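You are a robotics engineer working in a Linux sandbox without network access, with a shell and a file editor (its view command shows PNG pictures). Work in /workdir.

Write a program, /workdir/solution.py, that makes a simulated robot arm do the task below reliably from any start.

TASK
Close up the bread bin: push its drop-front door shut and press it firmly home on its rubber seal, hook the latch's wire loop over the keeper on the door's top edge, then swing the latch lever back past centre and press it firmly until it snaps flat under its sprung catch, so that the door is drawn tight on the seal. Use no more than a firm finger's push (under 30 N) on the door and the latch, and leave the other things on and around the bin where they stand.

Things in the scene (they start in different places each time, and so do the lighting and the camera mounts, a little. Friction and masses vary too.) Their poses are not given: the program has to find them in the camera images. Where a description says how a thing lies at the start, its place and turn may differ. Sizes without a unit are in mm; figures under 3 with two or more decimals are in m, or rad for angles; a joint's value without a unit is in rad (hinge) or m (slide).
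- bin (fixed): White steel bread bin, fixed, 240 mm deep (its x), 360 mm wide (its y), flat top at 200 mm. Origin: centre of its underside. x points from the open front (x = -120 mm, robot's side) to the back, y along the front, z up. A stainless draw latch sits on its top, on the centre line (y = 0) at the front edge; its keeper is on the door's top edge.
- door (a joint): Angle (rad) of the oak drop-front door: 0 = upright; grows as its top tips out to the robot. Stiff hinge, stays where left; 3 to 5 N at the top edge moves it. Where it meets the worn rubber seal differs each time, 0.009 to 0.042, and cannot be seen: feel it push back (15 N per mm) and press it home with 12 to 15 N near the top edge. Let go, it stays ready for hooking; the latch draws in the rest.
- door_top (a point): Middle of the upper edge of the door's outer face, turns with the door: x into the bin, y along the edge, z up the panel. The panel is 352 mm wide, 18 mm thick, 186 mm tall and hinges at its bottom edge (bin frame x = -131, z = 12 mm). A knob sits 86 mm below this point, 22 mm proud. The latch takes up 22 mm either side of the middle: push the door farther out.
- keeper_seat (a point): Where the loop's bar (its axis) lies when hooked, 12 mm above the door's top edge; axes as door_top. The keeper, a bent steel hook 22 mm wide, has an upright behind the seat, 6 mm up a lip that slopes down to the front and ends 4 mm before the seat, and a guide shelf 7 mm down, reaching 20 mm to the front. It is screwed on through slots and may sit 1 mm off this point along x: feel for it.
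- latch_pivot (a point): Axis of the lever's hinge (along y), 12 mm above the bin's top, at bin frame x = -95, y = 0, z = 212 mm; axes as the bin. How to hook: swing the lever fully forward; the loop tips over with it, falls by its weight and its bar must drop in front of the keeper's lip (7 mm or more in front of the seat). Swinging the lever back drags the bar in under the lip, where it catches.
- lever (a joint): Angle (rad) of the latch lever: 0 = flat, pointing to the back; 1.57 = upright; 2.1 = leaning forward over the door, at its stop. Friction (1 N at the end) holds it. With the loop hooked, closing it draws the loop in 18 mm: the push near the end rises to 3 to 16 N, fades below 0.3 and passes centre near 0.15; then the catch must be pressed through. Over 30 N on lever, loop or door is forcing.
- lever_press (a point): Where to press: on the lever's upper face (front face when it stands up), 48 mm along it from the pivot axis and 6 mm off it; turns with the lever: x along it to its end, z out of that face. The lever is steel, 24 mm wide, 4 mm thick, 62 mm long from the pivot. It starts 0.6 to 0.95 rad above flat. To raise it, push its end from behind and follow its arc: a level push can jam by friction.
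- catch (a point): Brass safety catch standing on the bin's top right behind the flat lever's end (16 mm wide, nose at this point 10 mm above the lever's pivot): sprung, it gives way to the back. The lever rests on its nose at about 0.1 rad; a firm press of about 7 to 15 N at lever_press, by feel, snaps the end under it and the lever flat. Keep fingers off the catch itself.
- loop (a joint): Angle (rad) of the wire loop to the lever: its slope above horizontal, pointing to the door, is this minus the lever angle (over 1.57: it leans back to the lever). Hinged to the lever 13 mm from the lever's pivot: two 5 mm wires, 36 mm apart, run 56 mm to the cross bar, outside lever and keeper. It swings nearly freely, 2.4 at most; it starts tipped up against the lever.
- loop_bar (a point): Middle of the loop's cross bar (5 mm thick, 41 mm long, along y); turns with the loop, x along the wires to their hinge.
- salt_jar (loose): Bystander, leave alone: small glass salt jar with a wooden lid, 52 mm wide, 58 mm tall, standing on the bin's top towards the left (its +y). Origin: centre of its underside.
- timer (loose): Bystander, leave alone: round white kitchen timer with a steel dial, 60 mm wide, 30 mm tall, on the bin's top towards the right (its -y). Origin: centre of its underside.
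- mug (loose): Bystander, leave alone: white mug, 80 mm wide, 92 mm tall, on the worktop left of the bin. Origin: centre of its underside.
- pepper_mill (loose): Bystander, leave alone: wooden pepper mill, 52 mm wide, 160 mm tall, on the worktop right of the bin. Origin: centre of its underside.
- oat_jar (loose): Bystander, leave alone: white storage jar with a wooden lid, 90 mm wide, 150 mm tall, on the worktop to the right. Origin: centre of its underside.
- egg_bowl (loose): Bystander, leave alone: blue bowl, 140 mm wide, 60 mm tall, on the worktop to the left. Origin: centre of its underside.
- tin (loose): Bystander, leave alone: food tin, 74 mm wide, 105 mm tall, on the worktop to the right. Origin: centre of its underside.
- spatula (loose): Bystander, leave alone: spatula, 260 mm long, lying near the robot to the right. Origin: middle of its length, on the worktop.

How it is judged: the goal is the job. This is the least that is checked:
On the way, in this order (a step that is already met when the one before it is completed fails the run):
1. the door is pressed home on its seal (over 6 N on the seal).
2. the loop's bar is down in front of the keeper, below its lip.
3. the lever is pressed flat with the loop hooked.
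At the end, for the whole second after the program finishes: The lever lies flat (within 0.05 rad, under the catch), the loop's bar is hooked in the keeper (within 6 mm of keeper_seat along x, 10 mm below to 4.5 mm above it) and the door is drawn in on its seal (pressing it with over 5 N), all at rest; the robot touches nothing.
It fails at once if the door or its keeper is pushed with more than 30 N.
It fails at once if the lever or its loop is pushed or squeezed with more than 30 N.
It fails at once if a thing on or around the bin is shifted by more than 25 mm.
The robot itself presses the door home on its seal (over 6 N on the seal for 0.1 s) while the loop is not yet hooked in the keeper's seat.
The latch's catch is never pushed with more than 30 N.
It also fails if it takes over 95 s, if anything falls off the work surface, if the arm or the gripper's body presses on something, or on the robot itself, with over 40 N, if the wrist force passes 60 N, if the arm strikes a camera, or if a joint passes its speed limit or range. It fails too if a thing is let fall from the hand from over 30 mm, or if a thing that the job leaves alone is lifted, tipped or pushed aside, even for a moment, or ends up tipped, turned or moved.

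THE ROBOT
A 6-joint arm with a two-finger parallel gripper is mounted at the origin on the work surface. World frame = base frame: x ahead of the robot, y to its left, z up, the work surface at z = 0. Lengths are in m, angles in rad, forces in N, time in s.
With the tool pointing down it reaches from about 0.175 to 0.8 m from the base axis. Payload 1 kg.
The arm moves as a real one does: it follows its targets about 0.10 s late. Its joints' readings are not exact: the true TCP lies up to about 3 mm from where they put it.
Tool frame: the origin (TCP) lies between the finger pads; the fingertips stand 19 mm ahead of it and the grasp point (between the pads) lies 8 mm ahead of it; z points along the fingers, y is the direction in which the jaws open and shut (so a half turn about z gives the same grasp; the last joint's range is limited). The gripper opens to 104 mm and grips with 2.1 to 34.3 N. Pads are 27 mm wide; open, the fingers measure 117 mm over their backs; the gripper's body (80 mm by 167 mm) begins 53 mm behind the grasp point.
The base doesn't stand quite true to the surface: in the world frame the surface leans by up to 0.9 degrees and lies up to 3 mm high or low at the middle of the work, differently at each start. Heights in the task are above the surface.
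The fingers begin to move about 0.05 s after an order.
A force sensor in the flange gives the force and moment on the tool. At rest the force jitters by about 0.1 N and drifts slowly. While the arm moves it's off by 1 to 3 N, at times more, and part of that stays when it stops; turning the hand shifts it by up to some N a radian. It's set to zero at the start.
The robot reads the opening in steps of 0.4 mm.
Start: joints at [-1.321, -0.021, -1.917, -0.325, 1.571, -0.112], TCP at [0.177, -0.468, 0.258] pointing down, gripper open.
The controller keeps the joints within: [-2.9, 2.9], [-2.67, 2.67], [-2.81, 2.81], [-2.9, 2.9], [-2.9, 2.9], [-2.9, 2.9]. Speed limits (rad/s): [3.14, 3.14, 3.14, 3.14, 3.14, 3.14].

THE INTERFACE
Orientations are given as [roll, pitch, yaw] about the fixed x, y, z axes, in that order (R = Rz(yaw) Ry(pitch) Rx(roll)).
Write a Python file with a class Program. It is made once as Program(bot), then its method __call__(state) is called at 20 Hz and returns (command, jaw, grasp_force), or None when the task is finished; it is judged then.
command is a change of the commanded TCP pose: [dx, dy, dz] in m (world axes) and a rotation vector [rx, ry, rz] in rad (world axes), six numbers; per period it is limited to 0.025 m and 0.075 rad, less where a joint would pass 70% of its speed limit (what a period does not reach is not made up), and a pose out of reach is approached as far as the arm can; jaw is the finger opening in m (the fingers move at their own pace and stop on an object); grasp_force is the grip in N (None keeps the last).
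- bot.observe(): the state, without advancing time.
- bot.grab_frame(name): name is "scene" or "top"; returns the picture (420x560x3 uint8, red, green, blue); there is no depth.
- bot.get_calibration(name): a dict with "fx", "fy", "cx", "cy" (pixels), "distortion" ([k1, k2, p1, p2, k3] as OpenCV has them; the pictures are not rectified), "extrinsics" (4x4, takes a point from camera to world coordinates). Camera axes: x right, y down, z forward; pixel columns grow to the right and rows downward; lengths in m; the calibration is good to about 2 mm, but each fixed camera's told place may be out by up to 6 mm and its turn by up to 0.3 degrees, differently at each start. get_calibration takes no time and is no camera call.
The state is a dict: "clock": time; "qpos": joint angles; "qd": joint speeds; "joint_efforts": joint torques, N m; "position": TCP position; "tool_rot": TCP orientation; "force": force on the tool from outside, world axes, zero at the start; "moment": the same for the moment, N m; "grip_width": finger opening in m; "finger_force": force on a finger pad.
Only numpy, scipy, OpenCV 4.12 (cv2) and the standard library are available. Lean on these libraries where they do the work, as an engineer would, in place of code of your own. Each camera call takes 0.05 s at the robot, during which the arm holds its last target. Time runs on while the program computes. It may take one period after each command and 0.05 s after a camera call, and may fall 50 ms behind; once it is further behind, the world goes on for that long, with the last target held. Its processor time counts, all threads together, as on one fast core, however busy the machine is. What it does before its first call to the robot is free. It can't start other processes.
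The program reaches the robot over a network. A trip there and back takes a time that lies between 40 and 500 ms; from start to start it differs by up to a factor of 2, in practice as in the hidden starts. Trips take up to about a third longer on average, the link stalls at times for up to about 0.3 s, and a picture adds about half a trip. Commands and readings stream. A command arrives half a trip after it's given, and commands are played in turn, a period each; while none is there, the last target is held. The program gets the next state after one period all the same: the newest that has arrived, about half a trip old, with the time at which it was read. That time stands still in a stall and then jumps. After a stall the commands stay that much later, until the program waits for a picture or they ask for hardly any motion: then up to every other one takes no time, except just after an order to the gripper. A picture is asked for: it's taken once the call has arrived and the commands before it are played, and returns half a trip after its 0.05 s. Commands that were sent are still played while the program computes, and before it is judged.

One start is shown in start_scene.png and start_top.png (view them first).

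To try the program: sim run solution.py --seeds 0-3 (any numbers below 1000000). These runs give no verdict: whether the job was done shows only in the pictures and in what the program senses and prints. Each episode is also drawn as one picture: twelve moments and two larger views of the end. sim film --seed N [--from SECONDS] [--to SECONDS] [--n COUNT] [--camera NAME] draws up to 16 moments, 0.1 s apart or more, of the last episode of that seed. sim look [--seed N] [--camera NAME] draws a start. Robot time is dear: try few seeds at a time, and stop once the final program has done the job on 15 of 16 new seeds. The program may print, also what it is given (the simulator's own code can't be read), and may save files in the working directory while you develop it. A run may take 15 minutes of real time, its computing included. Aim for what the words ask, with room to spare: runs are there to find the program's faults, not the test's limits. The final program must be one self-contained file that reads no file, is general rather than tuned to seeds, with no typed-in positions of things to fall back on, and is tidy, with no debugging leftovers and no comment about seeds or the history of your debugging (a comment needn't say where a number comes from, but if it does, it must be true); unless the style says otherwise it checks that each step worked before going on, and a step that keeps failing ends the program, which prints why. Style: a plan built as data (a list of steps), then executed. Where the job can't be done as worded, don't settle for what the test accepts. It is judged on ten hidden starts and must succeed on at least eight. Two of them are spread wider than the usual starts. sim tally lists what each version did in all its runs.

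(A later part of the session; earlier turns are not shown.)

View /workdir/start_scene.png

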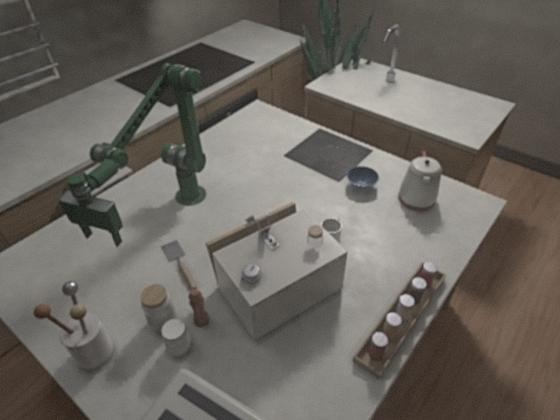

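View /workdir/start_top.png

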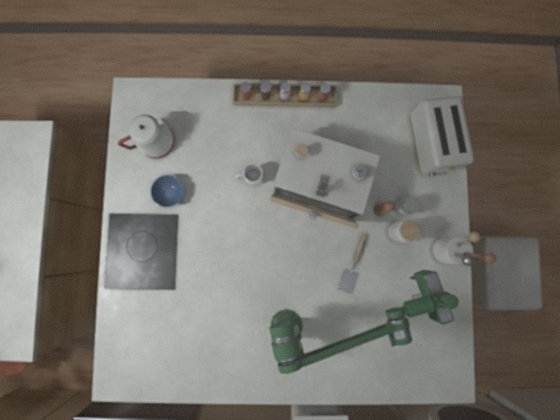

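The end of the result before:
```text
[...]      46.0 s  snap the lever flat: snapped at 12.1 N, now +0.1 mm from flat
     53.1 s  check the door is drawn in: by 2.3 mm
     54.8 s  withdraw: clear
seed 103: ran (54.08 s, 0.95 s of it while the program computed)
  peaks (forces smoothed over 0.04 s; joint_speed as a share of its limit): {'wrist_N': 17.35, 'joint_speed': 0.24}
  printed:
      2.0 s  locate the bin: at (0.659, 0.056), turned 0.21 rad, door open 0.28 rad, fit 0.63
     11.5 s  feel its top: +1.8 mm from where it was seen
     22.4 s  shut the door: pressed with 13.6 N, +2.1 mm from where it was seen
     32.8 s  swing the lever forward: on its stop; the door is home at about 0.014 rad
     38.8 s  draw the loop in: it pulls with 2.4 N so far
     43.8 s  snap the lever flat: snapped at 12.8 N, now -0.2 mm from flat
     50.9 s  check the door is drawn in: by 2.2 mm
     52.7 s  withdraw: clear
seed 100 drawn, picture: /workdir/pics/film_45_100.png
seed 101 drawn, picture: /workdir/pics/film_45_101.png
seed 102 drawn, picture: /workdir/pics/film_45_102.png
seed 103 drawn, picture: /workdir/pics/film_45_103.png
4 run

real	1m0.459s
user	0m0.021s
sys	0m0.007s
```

```bash
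cd /workdir; for v in a b; do cp solution.py stress_$v.py; done
cat >> stress_a.py <<'E'
_fb=find_bin
def find_bin(v):
    p,q=_fb(v); p=p.copy(); p[:3]+=yaw_matrix(p[3])@[0,0.010,0]; return p,q
E
cat >> stress_b.py <<'E'
_fb=find_bin
def find_bin(v):
    p,q=_fb(v); p=p.copy(); p[:3]+=yaw_matrix(p[3])@[0,-0.010,0]; return p,q
_n=[0]
def _db(arm,end):
    r=yield from draw_back(arm,end)
    _n[0]+=1
    if _n[0]==1: raise Failed('injected')
    return r
PLAN[4]=PLAN[4]._replace(action=_db)
E
sim run stress_a.py --seeds 2 & sleep 0; wait; sim run stress_b.py --seeds 5
```

View /workdir/pics/film_45_101.png

```text
seed 2: ran (53.03 s, 1.19 s of it while the program computed)
  peaks (forces smoothed over 0.04 s; joint_speed as a share of its limit): {'wrist_N': 16.78, 'joint_speed': 0.32}
  printed:
      2.1 s  locate the bin: at (0.688, 0.044), turned -0.24 rad, door open 0.22 rad, fit 0.82
     13.1 s  feel its top: -6.6 mm from where it was seen
     21.5 s  shut the door: pressed with 14.7 N, -5.2 mm from where it was seen
     32.0 s  swing the lever forward: on its stop; the door is home at about 0.035 rad
     38.2 s  draw the loop in: it pulls with 4.2 N so far
     42.9 s  snap the lever flat: snapped at 9.4 N, now +0.2 mm from flat
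     50.0 s  check the door is drawn in: by 3.0 mm
     51.6 s  withdraw: clear
seed 2 drawn, picture: /workdir/pics/film_46_2.png
1 run
seed 5: ran (81.27 s, 0.91 s of it while the program computed)
  peaks (forces smoothed over 0.04 s; joint_speed as a share of its limit): {'wrist_N': 15.84, 'joint_speed': 0.33}
  printed:
      1.7 s  locate the bin: at (0.674, 0.125), turned -0.13 rad, door open 0.16 rad, fit 0.66
     12.2 s  feel its top: -2.4 mm from where it was seen
     21.1 s  shut the door: pressed with 13.4 N, -2.8 mm from where it was seen
     30.9 s  swing the lever forward: on its stop; the door is home at about 0.040 rad
     37.0 s  draw the loop in FAILED: injected
     49.1 s  shut the door: pressed with 13.6 N, -3.6 mm from where it was seen
     59.1 s  swing the lever forward: on its stop; the door is home at about 0.040 rad
     65.1 s  draw the loop in: it pulls with 5.8 N so far
     70.8 s  snap the lever flat: snapped at 10.7 N, now +0.4 mm from flat
     78.3 s  check the door is drawn in: by 3.6 mm
     79.9 s  withdraw: clear
seed 5 drawn, picture: /workdir/pics/film_47_5.png
1 run
```

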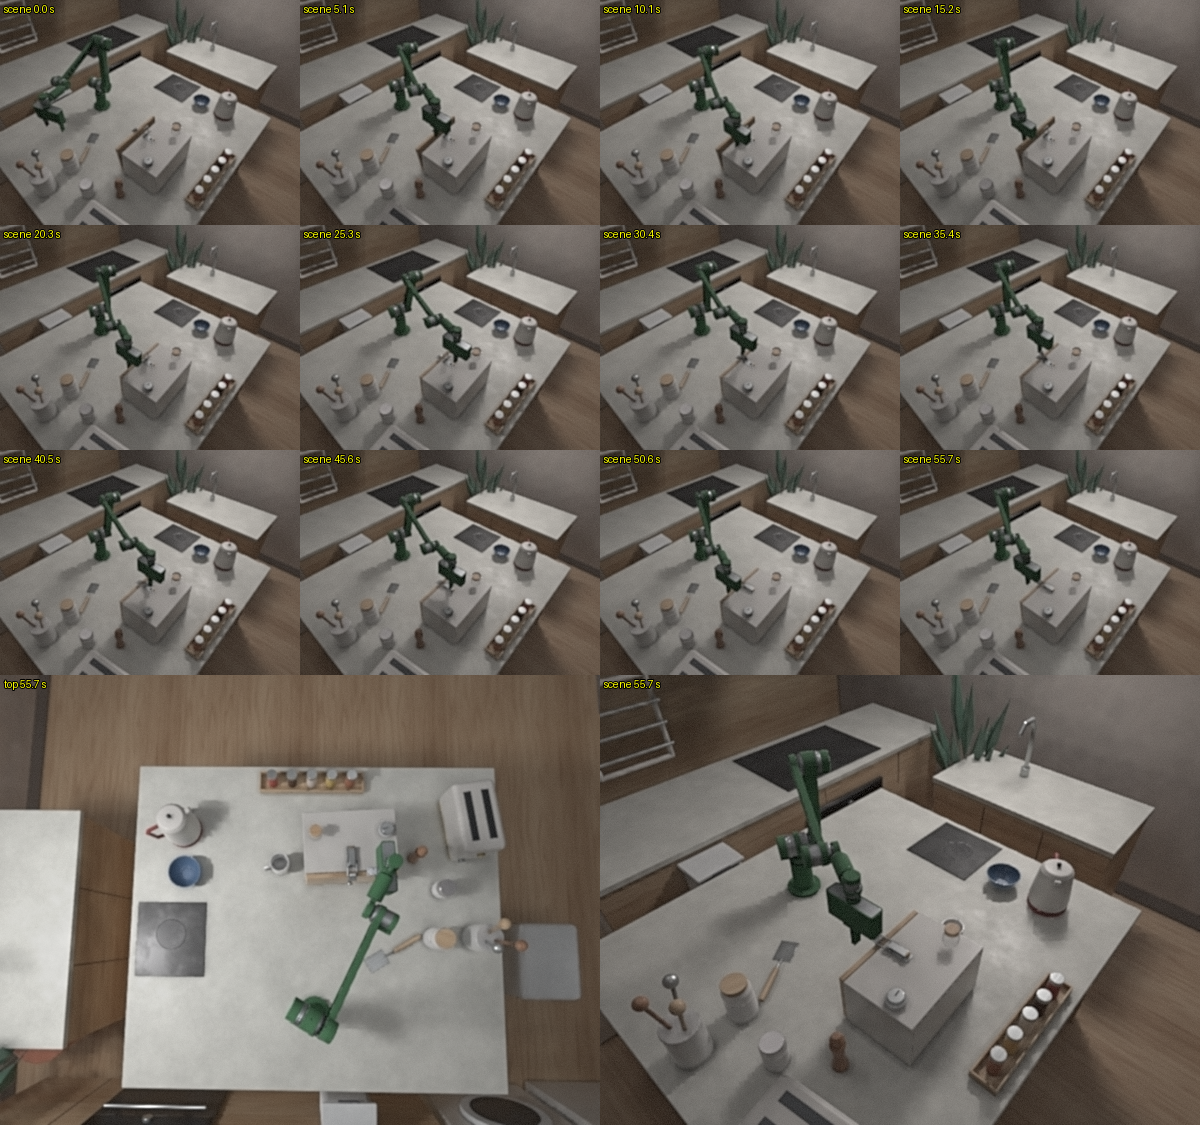

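```bash
cd /workdir; sim run solution.py --seeds 104-109 | grep -v -e drawn, -e printed -e withdraw:; sim run solution.py --seeds 110-115 | grep -v -e drawn, -e printed -e withdraw:; sim tally
```

```bash
cd /workdir; sed -n '1,40p;85,225p' solution.py; awk 'length>115' solution.py
```

```text
seed 104: ran (51.44 s, 0.96 s of it while the program computed)
  peaks (forces smoothed over 0.04 s; joint_speed as a share of its limit): {'wrist_N': 15.45, 'joint_speed': 0.29}
      1.7 s  locate the bin: at (0.625, -0.071), turned -0.05 rad, door open 0.18 rad, fit 0.74
     10.7 s  feel its top: +0.2 mm from where it was seen
     20.4 s  shut the door: pressed with 13.4 N, +0.5 mm from where it was seen
     30.5 s  swing the lever forward: on its stop; the door is home at about 0.036 rad
     36.5 s  draw the loop in: it pulls with 3.8 N so far
     41.3 s  snap the lever flat: snapped at 10.8 N, now -0.1 mm from flat
     48.4 s  check the door is drawn in: by 2.9 mm
seed 105: ran (55.53 s, 1.6 s of it while the program computed)
  peaks (forces smoothed over 0.04 s; joint_speed as a share of its limit): {'wrist_N': 15.93, 'joint_speed': 0.26}
      2.5 s  locate the bin: at (0.691, 0.032), turned 0.00 rad, door open 0.20 rad, fit 0.76
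     13.0 s  feel its top: -1.1 mm from where it was seen
     23.0 s  shut the door: pressed with 13.5 N, +1.7 mm from where it was seen
     33.1 s  swing the lever forward: on its stop; the door is home at about 0.023 rad
     39.1 s  draw the loop in: it pulls with 3.1 N so far
     45.4 s  snap the lever flat: snapped at 10.0 N, now -0.8 mm from flat
     52.4 s  check the door is drawn in: by 2.3 mm
seed 106: ran (54.07 s, 1.23 s of it while the program computed)
  peaks (forces smoothed over 0.04 s; joint_speed as a share of its limit): {'wrist_N': 16.0, 'joint_speed': 0.27}
      2.0 s  locate the bin: at (0.687, -0.066), turned -0.02 rad, door open 0.30 rad, fit 0.68
     11.9 s  feel its top: -2.6 mm from where it was seen
     22.7 s  shut the door: pressed with 14.3 N, +1.7 mm from where it was seen
     32.7 s  swing the lever forward: on its stop; the door is home at about 0.029 rad
     38.7 s  draw the loop in: it pulls with 4.4 N so far
     43.7 s  snap the lever flat: snapped at 7.6 N, now +0.6 mm from flat
     51.0 s  check the door is drawn in: by 3.0 mm
seed 107: ran (53.41 s, 1.41 s of it while the program computed)
  peaks (forces smoothed over 0.04 s; joint_speed as a share of its limit): {'wrist_N': 15.48, 'joint_speed': 0.24}
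      2.1 s  locate the bin: at (0.630, -0.018), turned 0.14 rad, door open 0.21 rad, fit 0.76
     11.7 s  feel its top: -0.8 mm from where it was seen
     20.8 s  shut the door: pressed with 13.6 N, -3.6 mm from where it was seen
     30.6 s  swing the lever forward: on its stop; the door is home at about 0.036 rad
     36.7 s  draw the loop in: it pulls with 6.9 N so far
     42.8 s  snap the lever flat: snapped at 9.8 N, now -0.9 mm from flat
     50.4 s  check the door is drawn in: by 4.5 mm
seed 108: ran (53.83 s, 0.97 s of it while the program computed)
  peaks (forces smoothed over 0.04 s; joint_speed as a share of its limit): {'wrist_N': 18.69, 'joint_speed': 0.29}
      1.8 s  locate the bin: at (0.671, 0.049), turned -0.09 rad, door open 0.16 rad, fit 0.72
     11.9 s  feel its top: -1.5 mm from where it was seen
     22.0 s  shut the door: pressed with 13.4 N, +2.6 mm from where it was seen
     32.4 s  swing the lever forward: on its stop; the door is home at about 0.023 rad
     38.5 s  draw the loop in: it pulls with 5.1 N so far
     43.5 s  snap the lever flat: snapped at 14.8 N, now +0.6 mm from flat
     50.8 s  check the door is drawn in: by 3.3 mm
seed 109: ran (55.18 s, 1.07 s of it while the program computed)
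  peaks (forces smoothed over 0.04 s; joint_speed as a share of its limit): {'wrist_N': 17.1, 'joint_speed': 0.29}
      2.1 s  locate the bin: at (0.693, 0.044), turned -0.10 rad, door open 0.23 rad, fit 0.67
     12.1 s  feel its top: -0.1 mm from where it was seen
     22.2 s  shut the door: pressed with 13.8 N, +1.5 mm from where it was seen
     32.4 s  swing the lever forward: on its stop; the door is home at about 0.016 rad
     38.4 s  draw the loop in: it pulls with 3.5 N so far
     44.9 s  snap the lever flat: snapped at 13.3 N, now -1.3 mm from flat
     52.1 s  check the door is drawn in: by 2.5 mm
6 run
seed 110: ran (54.24 s, 1.53 s of it while the program computed)
  peaks (forces smoothed over 0.04 s; joint_speed as a share of its limit): {'wrist_N': 15.74, 'joint_speed': 0.28}
      2.5 s  locate the bin: at (0.641, 0.100), turned 0.01 rad, door open 0.16 rad, fit 0.74
     12.5 s  feel its top: +3.7 mm from where it was seen
     21.8 s  shut the door: pressed with 13.7 N, +0.7 mm from where it was seen
     31.6 s  swing the lever forward: on its stop; the door is home at about 0.033 rad
     37.6 s  draw the loop in: it pulls with 7.0 N so far
     43.5 s  snap the lever flat: snapped at 10.4 N, now +0.3 mm from flat
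     51.1 s  check the door is drawn in: by 4.4 mm
seed 111: ran (55.38 s, 1.35 s of it while the program computed)
  peaks (forces smoothed over 0.04 s; joint_speed as a share of its limit): {'wrist_N': 15.06, 'joint_speed': 0.23}
      2.2 s  locate the bin: at (0.699, 0.002), turned 0.18 rad, door open 0.19 rad, fit 0.67
     12.0 s  feel its top: -0.5 mm from where it was seen
     22.5 s  shut the door: pressed with 13.6 N, +3.7 mm from where it was seen
     32.9 s  swing the lever forward: on its stop; the door is home at about 0.022 rad
     38.9 s  draw the loop in: it pulls with 3.5 N so far
     45.0 s  snap the lever flat: snapped at 10.7 N, now -1.0 mm from flat
     52.2 s  check the door is drawn in: by 2.7 mm
seed 112: ran (56.09 s, 0.92 s of it while the program computed)
  peaks (forces smoothed over 0.04 s; joint_speed as a share of its limit): {'wrist_N': 15.39, 'joint_speed': 0.35}
      1.8 s  locate the bin: at (0.612, 0.186), turned -0.29 rad, door open 0.13 rad, fit 0.79
     12.8 s  feel its top: -2.7 mm from where it was seen
     22.8 s  shut the door: pressed with 13.4 N, -1.6 mm from where it was seen
     33.6 s  swing the lever forward: on its stop; the door is home at about 0.025 rad
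     39.8 s  draw the loop in: it pulls with 4.5 N so far
     45.7 s  snap the lever flat: snapped at 9.4 N, now -0.5 mm from flat
     53.0 s  check the door is drawn in: by 3.1 mm
seed 113: ran (54.78 s, 1.04 s of it while the program computed)
  peaks (forces smoothed over 0.04 s; joint_speed as a share of its limit): {'wrist_N': 18.99, 'joint_speed': 0.25}
      2.1 s  locate the bin: at (0.657, -0.056), turned 0.07 rad, door open 0.21 rad, fit 0.68
     11.9 s  feel its top: -2.6 mm from where it was seen
     22.4 s  shut the door: pressed with 13.6 N, -2.3 mm from where it was seen
     32.4 s  swing the lever forward: on its stop; the door is home at about 0.041 rad
     38.5 s  draw the loop in: it pulls with 5.9 N so far
     43.7 s  snap the lever flat: snapped at 15.5 N, now -0.1 mm from flat
     51.4 s  check the door is drawn in: by 4.0 mm
seed 114: ran (58.18 s, 0.98 s of it while the program computed)
  peaks (forces smoothed over 0.04 s; joint_speed as a share of its limit): {'wrist_N': 18.48, 'joint_speed': 0.24}
      1.9 s  locate the bin: at (0.679, -0.096), turned 0.12 rad, door open 0.24 rad, fit 0.59
     11.7 s  feel its top: -3.0 mm from where it was seen
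     24.7 s  shut the door: pressed with 13.5 N, +7.2 mm from where it was seen
     36.4 s  swing the lever forward: on its stop; the door is home at about 0.006 rad
     43.1 s  draw the loop in: it pulls with 1.1 N so far
     48.3 s  snap the lever flat: snapped at 15.6 N, now -1.0 mm from flat
     55.1 s  check the door is drawn in: by 1.3 mm
seed 115: ran (53.09 s, 1.03 s of it while the program computed)
  peaks (forces smoothed over 0.04 s; joint_speed as a share of its limit): {'wrist_N': 15.34, 'joint_speed': 0.23}
      2.1 s  locate the bin: at (0.695, -0.070), turned 0.20 rad, door open 0.13 rad, fit 0.64
     11.3 s  feel its top: +1.2 mm from where it was seen
     21.1 s  shut the door: pressed with 13.5 N, -1.3 mm from where it was seen
     31.5 s  swing the lever forward: on its stop; the door is home at about 0.036 rad
     37.5 s  draw the loop in: it pulls with 5.4 N so far
     42.5 s  snap the lever flat: snapped at 11.2 N, now -0.8 mm from flat
     49.9 s  check the door is drawn in: by 3.6 mm
6 run
version 1, grab.py: 32 runs, on seeds 0-11,20-39; peak wrist force 0 N, highest fall 0 mm, largest shift of a thing to be left alone 0 mm
version 2, exp.py: 1 runs, on seeds 0; peak wrist force 22 N, highest fall 0 mm, largest shift of a thing to be left alone 0 mm
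version 3, exp.py: 4 runs, on seeds 1-4; peak wrist force 19 N, highest fall 0 mm, largest shift of a thing to be left alone 0 mm
version 4, exp.py: 4 runs, on seeds 1,4-6; peak wrist force 16 N, highest fall 0 mm, largest shift of a thing to be left alone 0 mm
version 5, solution.py as it stands: 16 runs, on seeds 100-115; peak wrist force 19 N, highest fall 0 mm, largest shift of a thing to be left alone 0 mm
version 6, stress_a.py: 1 runs, on seeds 2; peak wrist force 17 N, highest fall 0 mm, largest shift of a thing to be left alone 0 mm
version 7, stress_b.py: 1 runs, on seeds 5; peak wrist force 16 N, highest fall 0 mm, largest shift of a thing to be left alone 0 mm
```

```text
"""Close the bread bin and latch it.

The bin is found by fitting its edges in both cameras, and its place is then refined by touch
(its top, the door on its seal, the lever on its stop). The shut fingers, pointing down, serve as
one pushing finger. PLAN, at the end of the file, lists the steps; Program executes it.
"""
from collections import Counter, namedtuple

import cv2
import numpy as np
from scipy.ndimage import map_coordinates, median_filter
from scipy.optimize import least_squares
from scipy.spatial.transform import Rotation

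DT = 0.05
X, Y, Z = np.eye(3)

# Sizes in the bin's frame (m): x to the back, y to the left, z up.
BIN_HALF_X, BIN_HALF_Y, BIN_TOP = 0.120, 0.180, 0.200
HINGE = np.array([-0.131, 0.0, 0.012])
DOOR_HALF_T, DOOR_HALF_Y, DOOR_H = 0.009, 0.176, 0.186
DOOR_HOME = 0.021               # a middling door angle when pressed on the seal
PIVOT = np.array([-0.095, 0.0, 0.212])
LEVER_LENGTH, LEVER_BACK, LEVER_FACE = 0.062, 0.002, 0.006   # the last two: off the pivot's axis
LEVER_LOW, LEVER_STOP = 0.6, 2.1

TIP, HALF_FINGER = 0.019, 0.0065    # fingertips ahead of the TCP; half the shut fingers' thickness
LANE_Y = -0.085                     # beside the latch, far enough out for the gripper's body
GRIP_FORCE = 20.0                   # keeps the fingers shut
CREEP = 0.006                       # top speed when feeling for a contact
DOOR_TOUCH = 8.0                    # the door's place is read at this push, above its hinge's friction
BUMP_FORCE = 15.0                   # on a free move, this much means a collision


class Failed(Exception):
    """A step did not do its job."""


# ---------------------------------------------------------------- geometry


def arc(tip_at, start, end):
    return [tip_at(angle) for angle in np.linspace(start, end, 40)]


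# ---------------------------------------------------------------- vision

class View:
    """One camera's picture (a mean of several frames) with its calibration."""

    def __init__(self, frames, cal):
        rgb = np.mean(frames, axis=0).astype(np.float32)
        soft = cv2.GaussianBlur(rgb, (0, 0), 0.6)
        self.grey = np.log(soft.mean(axis=2) + 20.0)
        warmth = (soft[..., 0] - soft[..., 2]) / (soft.sum(axis=2) + 30.0)
        h, w = warmth.shape
        self.oak = warmth - np.median(warmth[h // 3:2 * h // 3, w // 3:2 * w // 3])
        self.cal = cal
        self.pose = np.asarray(cal["extrinsics"], float)
        self.eye = self.pose[:3, 3]

    def project(self, points):
        p = (np.asarray(points) - self.eye) @ self.pose[:3, :3]
        x, y = p[..., 0] / p[..., 2], p[..., 1] / p[..., 2]
        k1, k2, p1, p2, k3 = self.cal["distortion"]
        r2 = x * x + y * y
        radial = 1 + r2 * (k1 + r2 * (k2 + r2 * k3))
        u = x * radial + 2 * p1 * x * y + p2 * (r2 + 2 * x * x)
        v = y * radial + p1 * (r2 + 2 * y * y) + 2 * p2 * x * y
        return np.stack([self.cal["fx"] * u + self.cal["cx"], self.cal["fy"] * v + self.cal["cy"]], -1)

    @staticmethod
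    def sample(image, pixels):
        return map_coordinates(image, [pixels[..., 1], pixels[..., 0]], order=1, mode="nearest")


def door_candidates(top, height, count=6):
    """Places (x, y, yaw) of door-sized oak strips in the top picture, best first."""
    cell = 0.004
    along = np.arange(-0.6, 0.6, cell)
    u, v = np.meshgrid(along, along, indexing="ij")
    centre = np.array([0.45, 0.0, height])
    half = int(round(DOOR_HALF_Y / cell))
    found = []
    for yaw in np.radians(np.arange(-50, 51, 2.0)):
        grid = np.stack([u, v, 0 * u], -1) @ yaw_matrix(yaw).T + centre
        px = top.project(grid).astype(np.float32)
        oak = np.clip(cv2.remap(top.oak, px, None, cv2.INTER_LINEAR), 0, 0.08)
        strip = cv2.blur(oak, (2 * half + 1, 3))
        ends = cv2.blur(oak, (5, 3))
        beside = np.max([np.roll(strip, n, 0) for n in (5, -15, -30)], axis=0)   # worktop, bin's top
        beyond = np.roll(ends, half + 4, 1) + np.roll(ends, -half - 4, 1)
        score = strip - beside - 0.1 * beyond
        reach = np.hypot(grid[..., 0], grid[..., 1])
        score[(reach < 0.2) | (reach > 0.8) | (grid[..., 0] < 0.15) | (np.abs(u) > 0.45)] = -1
        for _ in range(3):
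            i, j = np.unravel_index(score.argmax(), score.shape)
            found.append((score[i, j], grid[i, j, 0], grid[i, j, 1], yaw))
            score[max(i - 10, 0):i + 11, max(j - 40, 0):j + 41] = -1
    best = []
    for _, x, y, yaw in sorted(found, reverse=True):
        if all(np.hypot(x - b[0], y - b[1]) > 0.04 for b in best):
            best.append((x, y, yaw))
    return best[:count]


def model_edges(name, door):
    """Edges that a camera sees well: (start, end, outward direction, channel, sign), bin frame.

    sign is that of the channel's change going outward; 0 if the lighting decides it."""
    bx, by, bz = BIN_HALF_X, BIN_HALF_Y, BIN_TOP
    t, w, h = DOOR_HALF_T, DOOR_HALF_Y, DOOR_H
    edges = [((-bx, y0, bz), (-bx, y1, bz), -X, "grey", -1)
             for y0, y1 in ((-0.16, -0.10), (-0.10, -0.04), (0.07, 0.12), (0.12, 0.16))]
    for a, b in ((-0.9, 0.0), (0.0, 0.9)):
        edges += [((a * bx, -by, bz), (b * bx, -by, bz), -Y, "grey", 0),
                  ((a * bx, by, bz), (b * bx, by, bz), Y, "grey", 0),
                  ((bx, a * by, bz), (bx, b * by, bz), X, "grey", 0)]
    for y0, y1 in ((-0.16, -0.10), (-0.10, -0.04), (0.04, 0.10), (0.10, 0.16)):
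        edges.append((door_point(door, -t, y0, h), door_point(door, -t, y1, h), -X, "oak", -1))
    for side in (-1, 1):
        edges.append((door_point(door, -0.6 * t, side * w, h), door_point(door, 0.6 * t, side * w, h),
                      side * Y, "oak", -1))
    if name == "scene":
        edges.append((door_point(door, -t, -w, 0.3 * h), door_point(door, -t, -w, 0.9 * h), -X, "oak", -1))
    return edges


def edge_pixels(view, name, params):
    """Pixels along every model edge, and the unit normal of each edge in the picture."""
    x, y, z, yaw, door = params[:5]
    edges = model_edges(name, door)
    start, end, out = (np.array([e[k] for e in edges], float) for k in range(3))
    points = start[:, None] + np.linspace(0, 1, 15)[:, None] * (end - start)[:, None]
    rot = yaw_matrix(yaw)
    world = points @ rot.T + [x, y, z]
    pixels = view.project(world)
    tangent = pixels[:, -1] - pixels[:, 0]
    normal = tangent[:, ::-1] * [1, -1] / np.linalg.norm(tangent, axis=1, keepdims=True)
    outward = view.project(world[:, 7] + 0.005 * out @ rot.T) - pixels[:, 7]
    normal *= np.sign(np.sum(normal * outward, axis=1, keepdims=True))
    return edges, pixels, normal


def edge_responses(view, name, params, shift, offsets):
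    """Contrast across each model edge (rows) at each offset in pixels along its normal."""
    edges, pixels, normal = edge_pixels(view, name, params)
    probe = pixels[:, None] + shift + offsets[None, :, None, None] * normal[:, None, None]
    step = 0.7 * normal[:, None, None]
    rows = []
    for k, (*_, channel, sign) in enumerate(edges):
        image, scale = (view.grey, 0.15) if channel == "grey" else (view.oak, 0.03)
        outside, inside = view.sample(image, probe[k] + step[k]), view.sample(image, probe[k] - step[k])
        change = np.median(outside - inside, axis=1)
        rows.append((change * sign if sign else np.abs(change)) / scale)
    return np.array(rows), pixels[:, 7] + shift, normal


def refine(views, params, reaches=(5, 3, 2, 1.5)):
    """Fit (x, y, z, yaw, door) and a pixel shift for each camera's mounting error to the edges."""
    p = np.concatenate([params, np.zeros(2 * len(views))])
    for reach in reaches:
        offsets = np.arange(-reach, reach + 0.01, 0.1)
        seen = []
        for k, (name, view) in enumerate(views.items()):
            response, middle, normal = edge_responses(view, name, p, p[5 + 2 * k:7 + 2 * k], offsets)
            best = (response * np.exp(-0.3 * (offsets / reach) ** 4)).argmax(axis=1)
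            weight = np.clip(response.max(axis=1), 0, 1)
            seen.append((middle + offsets[best, None] * normal, normal, weight))

        def residuals(q):
            parts = [q[5:] / 1.2, [q[2] / 0.004]]
            for k, (name, view) in enumerate(views.items()):
                target, normal, weight = seen[k]
                middle = edge_pixels(view, name, q)[1][:, 7] + q[5 + 2 * k:7 + 2 * k]
                miss = np.sum((middle - target) * normal, axis=1) / 0.4
                parts.append(np.sqrt(weight) * np.sign(miss) * np.sqrt(np.log1p(miss ** 2)))
            return np.concatenate(parts)

        scale = [0.003, 0.003, 0.003, 0.02, 0.02] + [1] * (len(p) - 5)
        p = least_squares(residuals, p, x_scale=scale, max_nfev=12).x
```

```bash
cd /workdir; python3 - <<'E'
import cv2,glob,numpy as np
O=[]
for s in range(100,116):
    im=cv2.imread(sorted(glob.glob(f'pics/film_*_{s}.png'))[-1])[780:980,230:450]
    O.append(cv2.resize(im,None,fx=2,fy=2,interpolation=cv2.INTER_CUBIC))
cv2.imwrite('pics/ends.png',np.vstack([np.hstack(O[i:i+4]) for i in range(0,16,4)]))
E
mkdir -p dev; mv grab.py v.py v2.py vis.py vis2.py vv.py tv.py tv2.py mot.py wrap.py show.py head.py body.py exp.py stress_?.py data logs dev/; rm -rf __pycache__; ls; grep -n -i -e seed -e debug -e 'open(' -e tag solution.py
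```

View /workdir/pics/ends.png

```text
dev
pics
solution.py
start_scene.png
start_top.png
```

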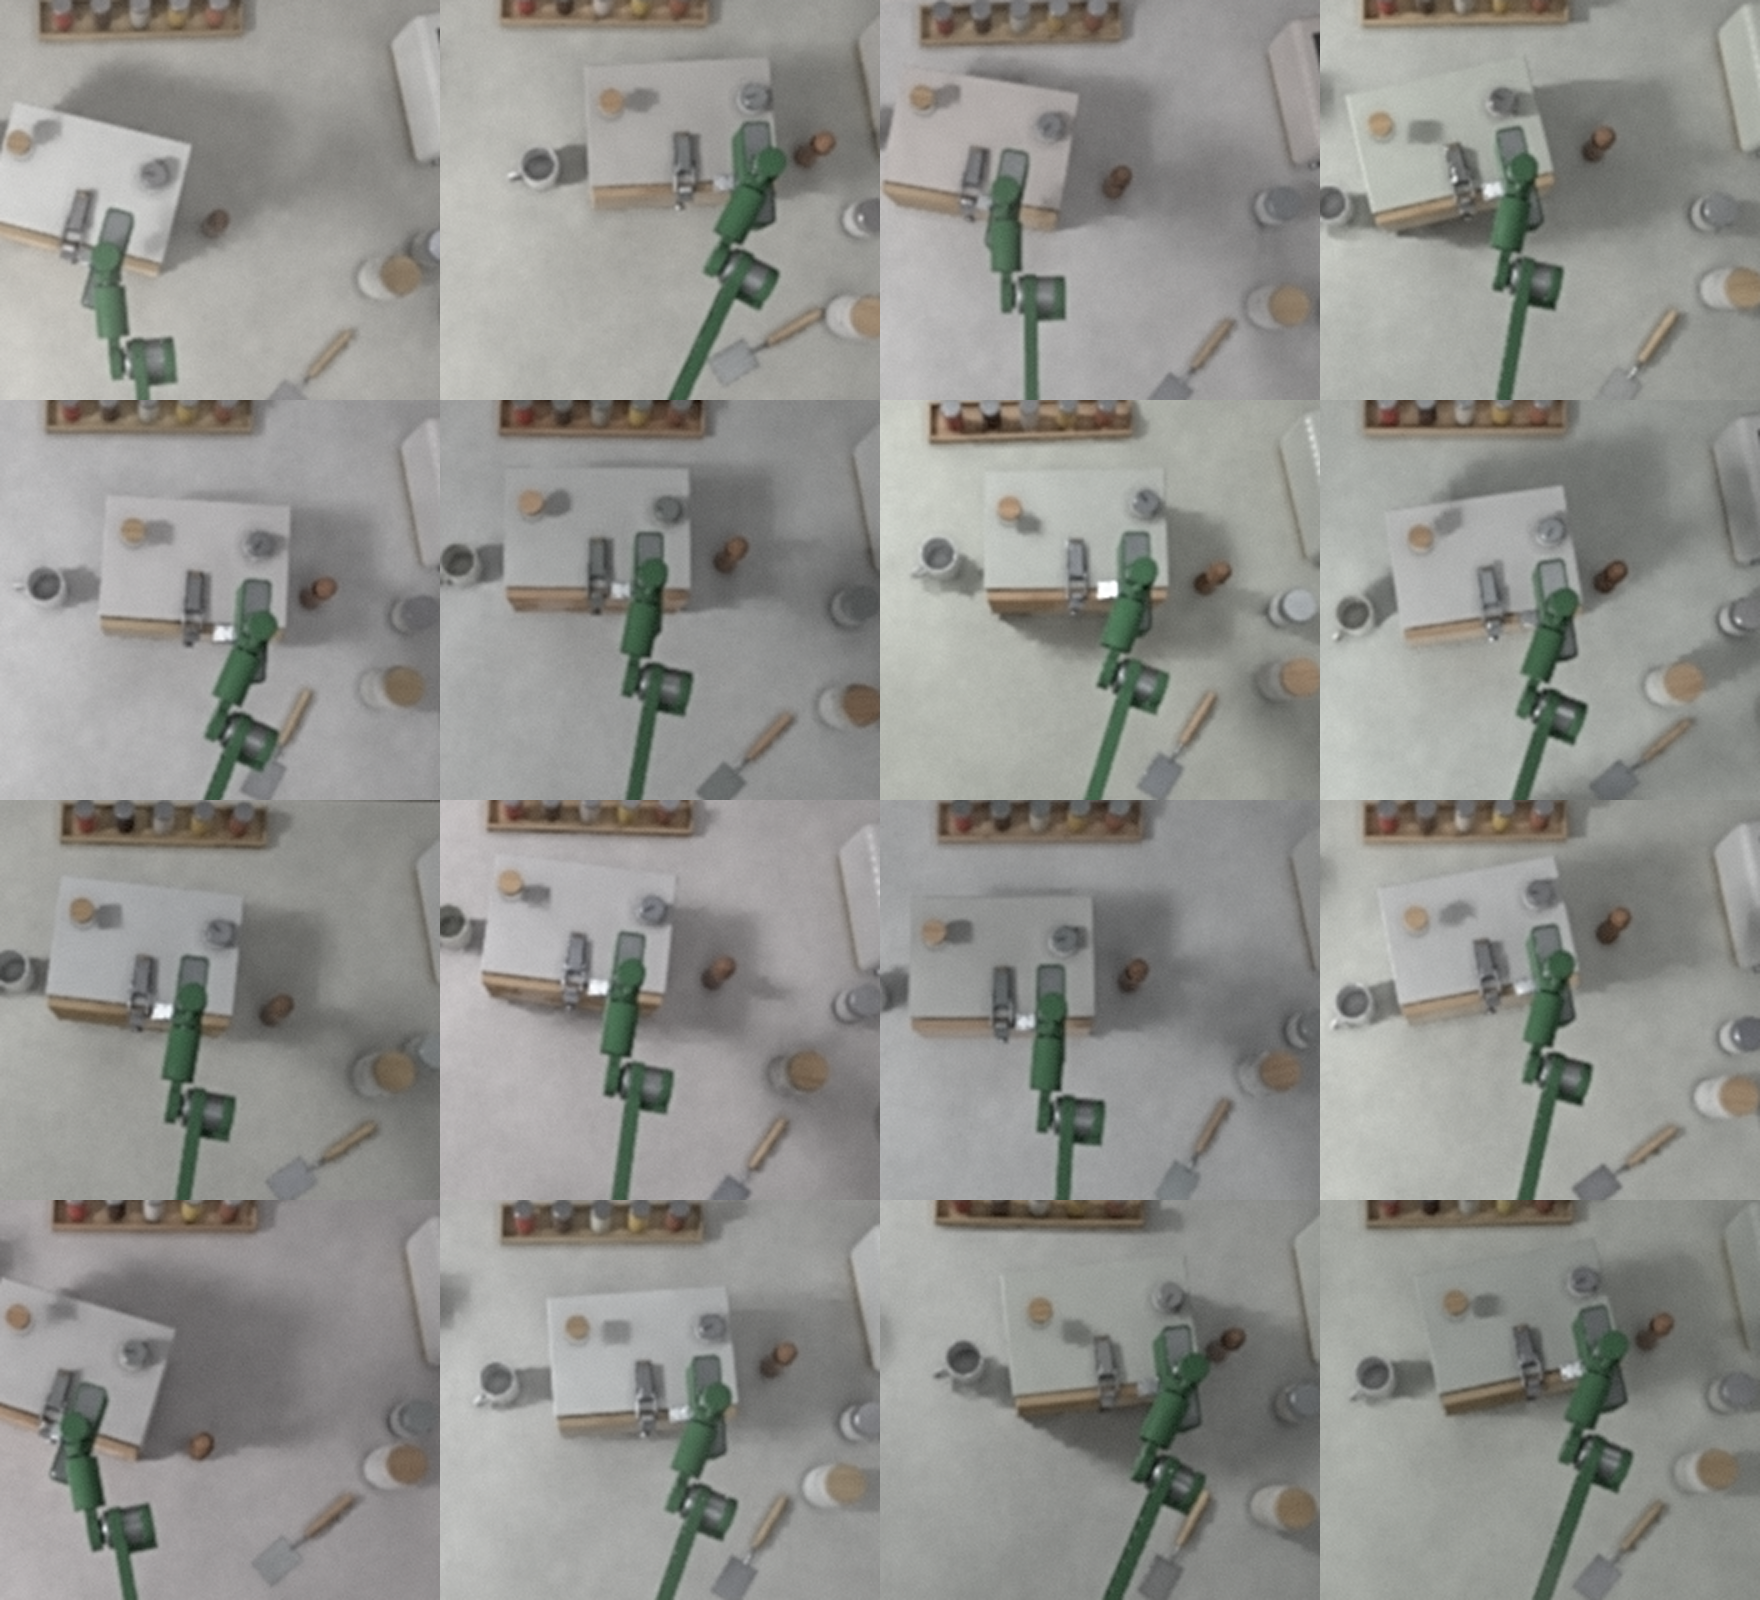

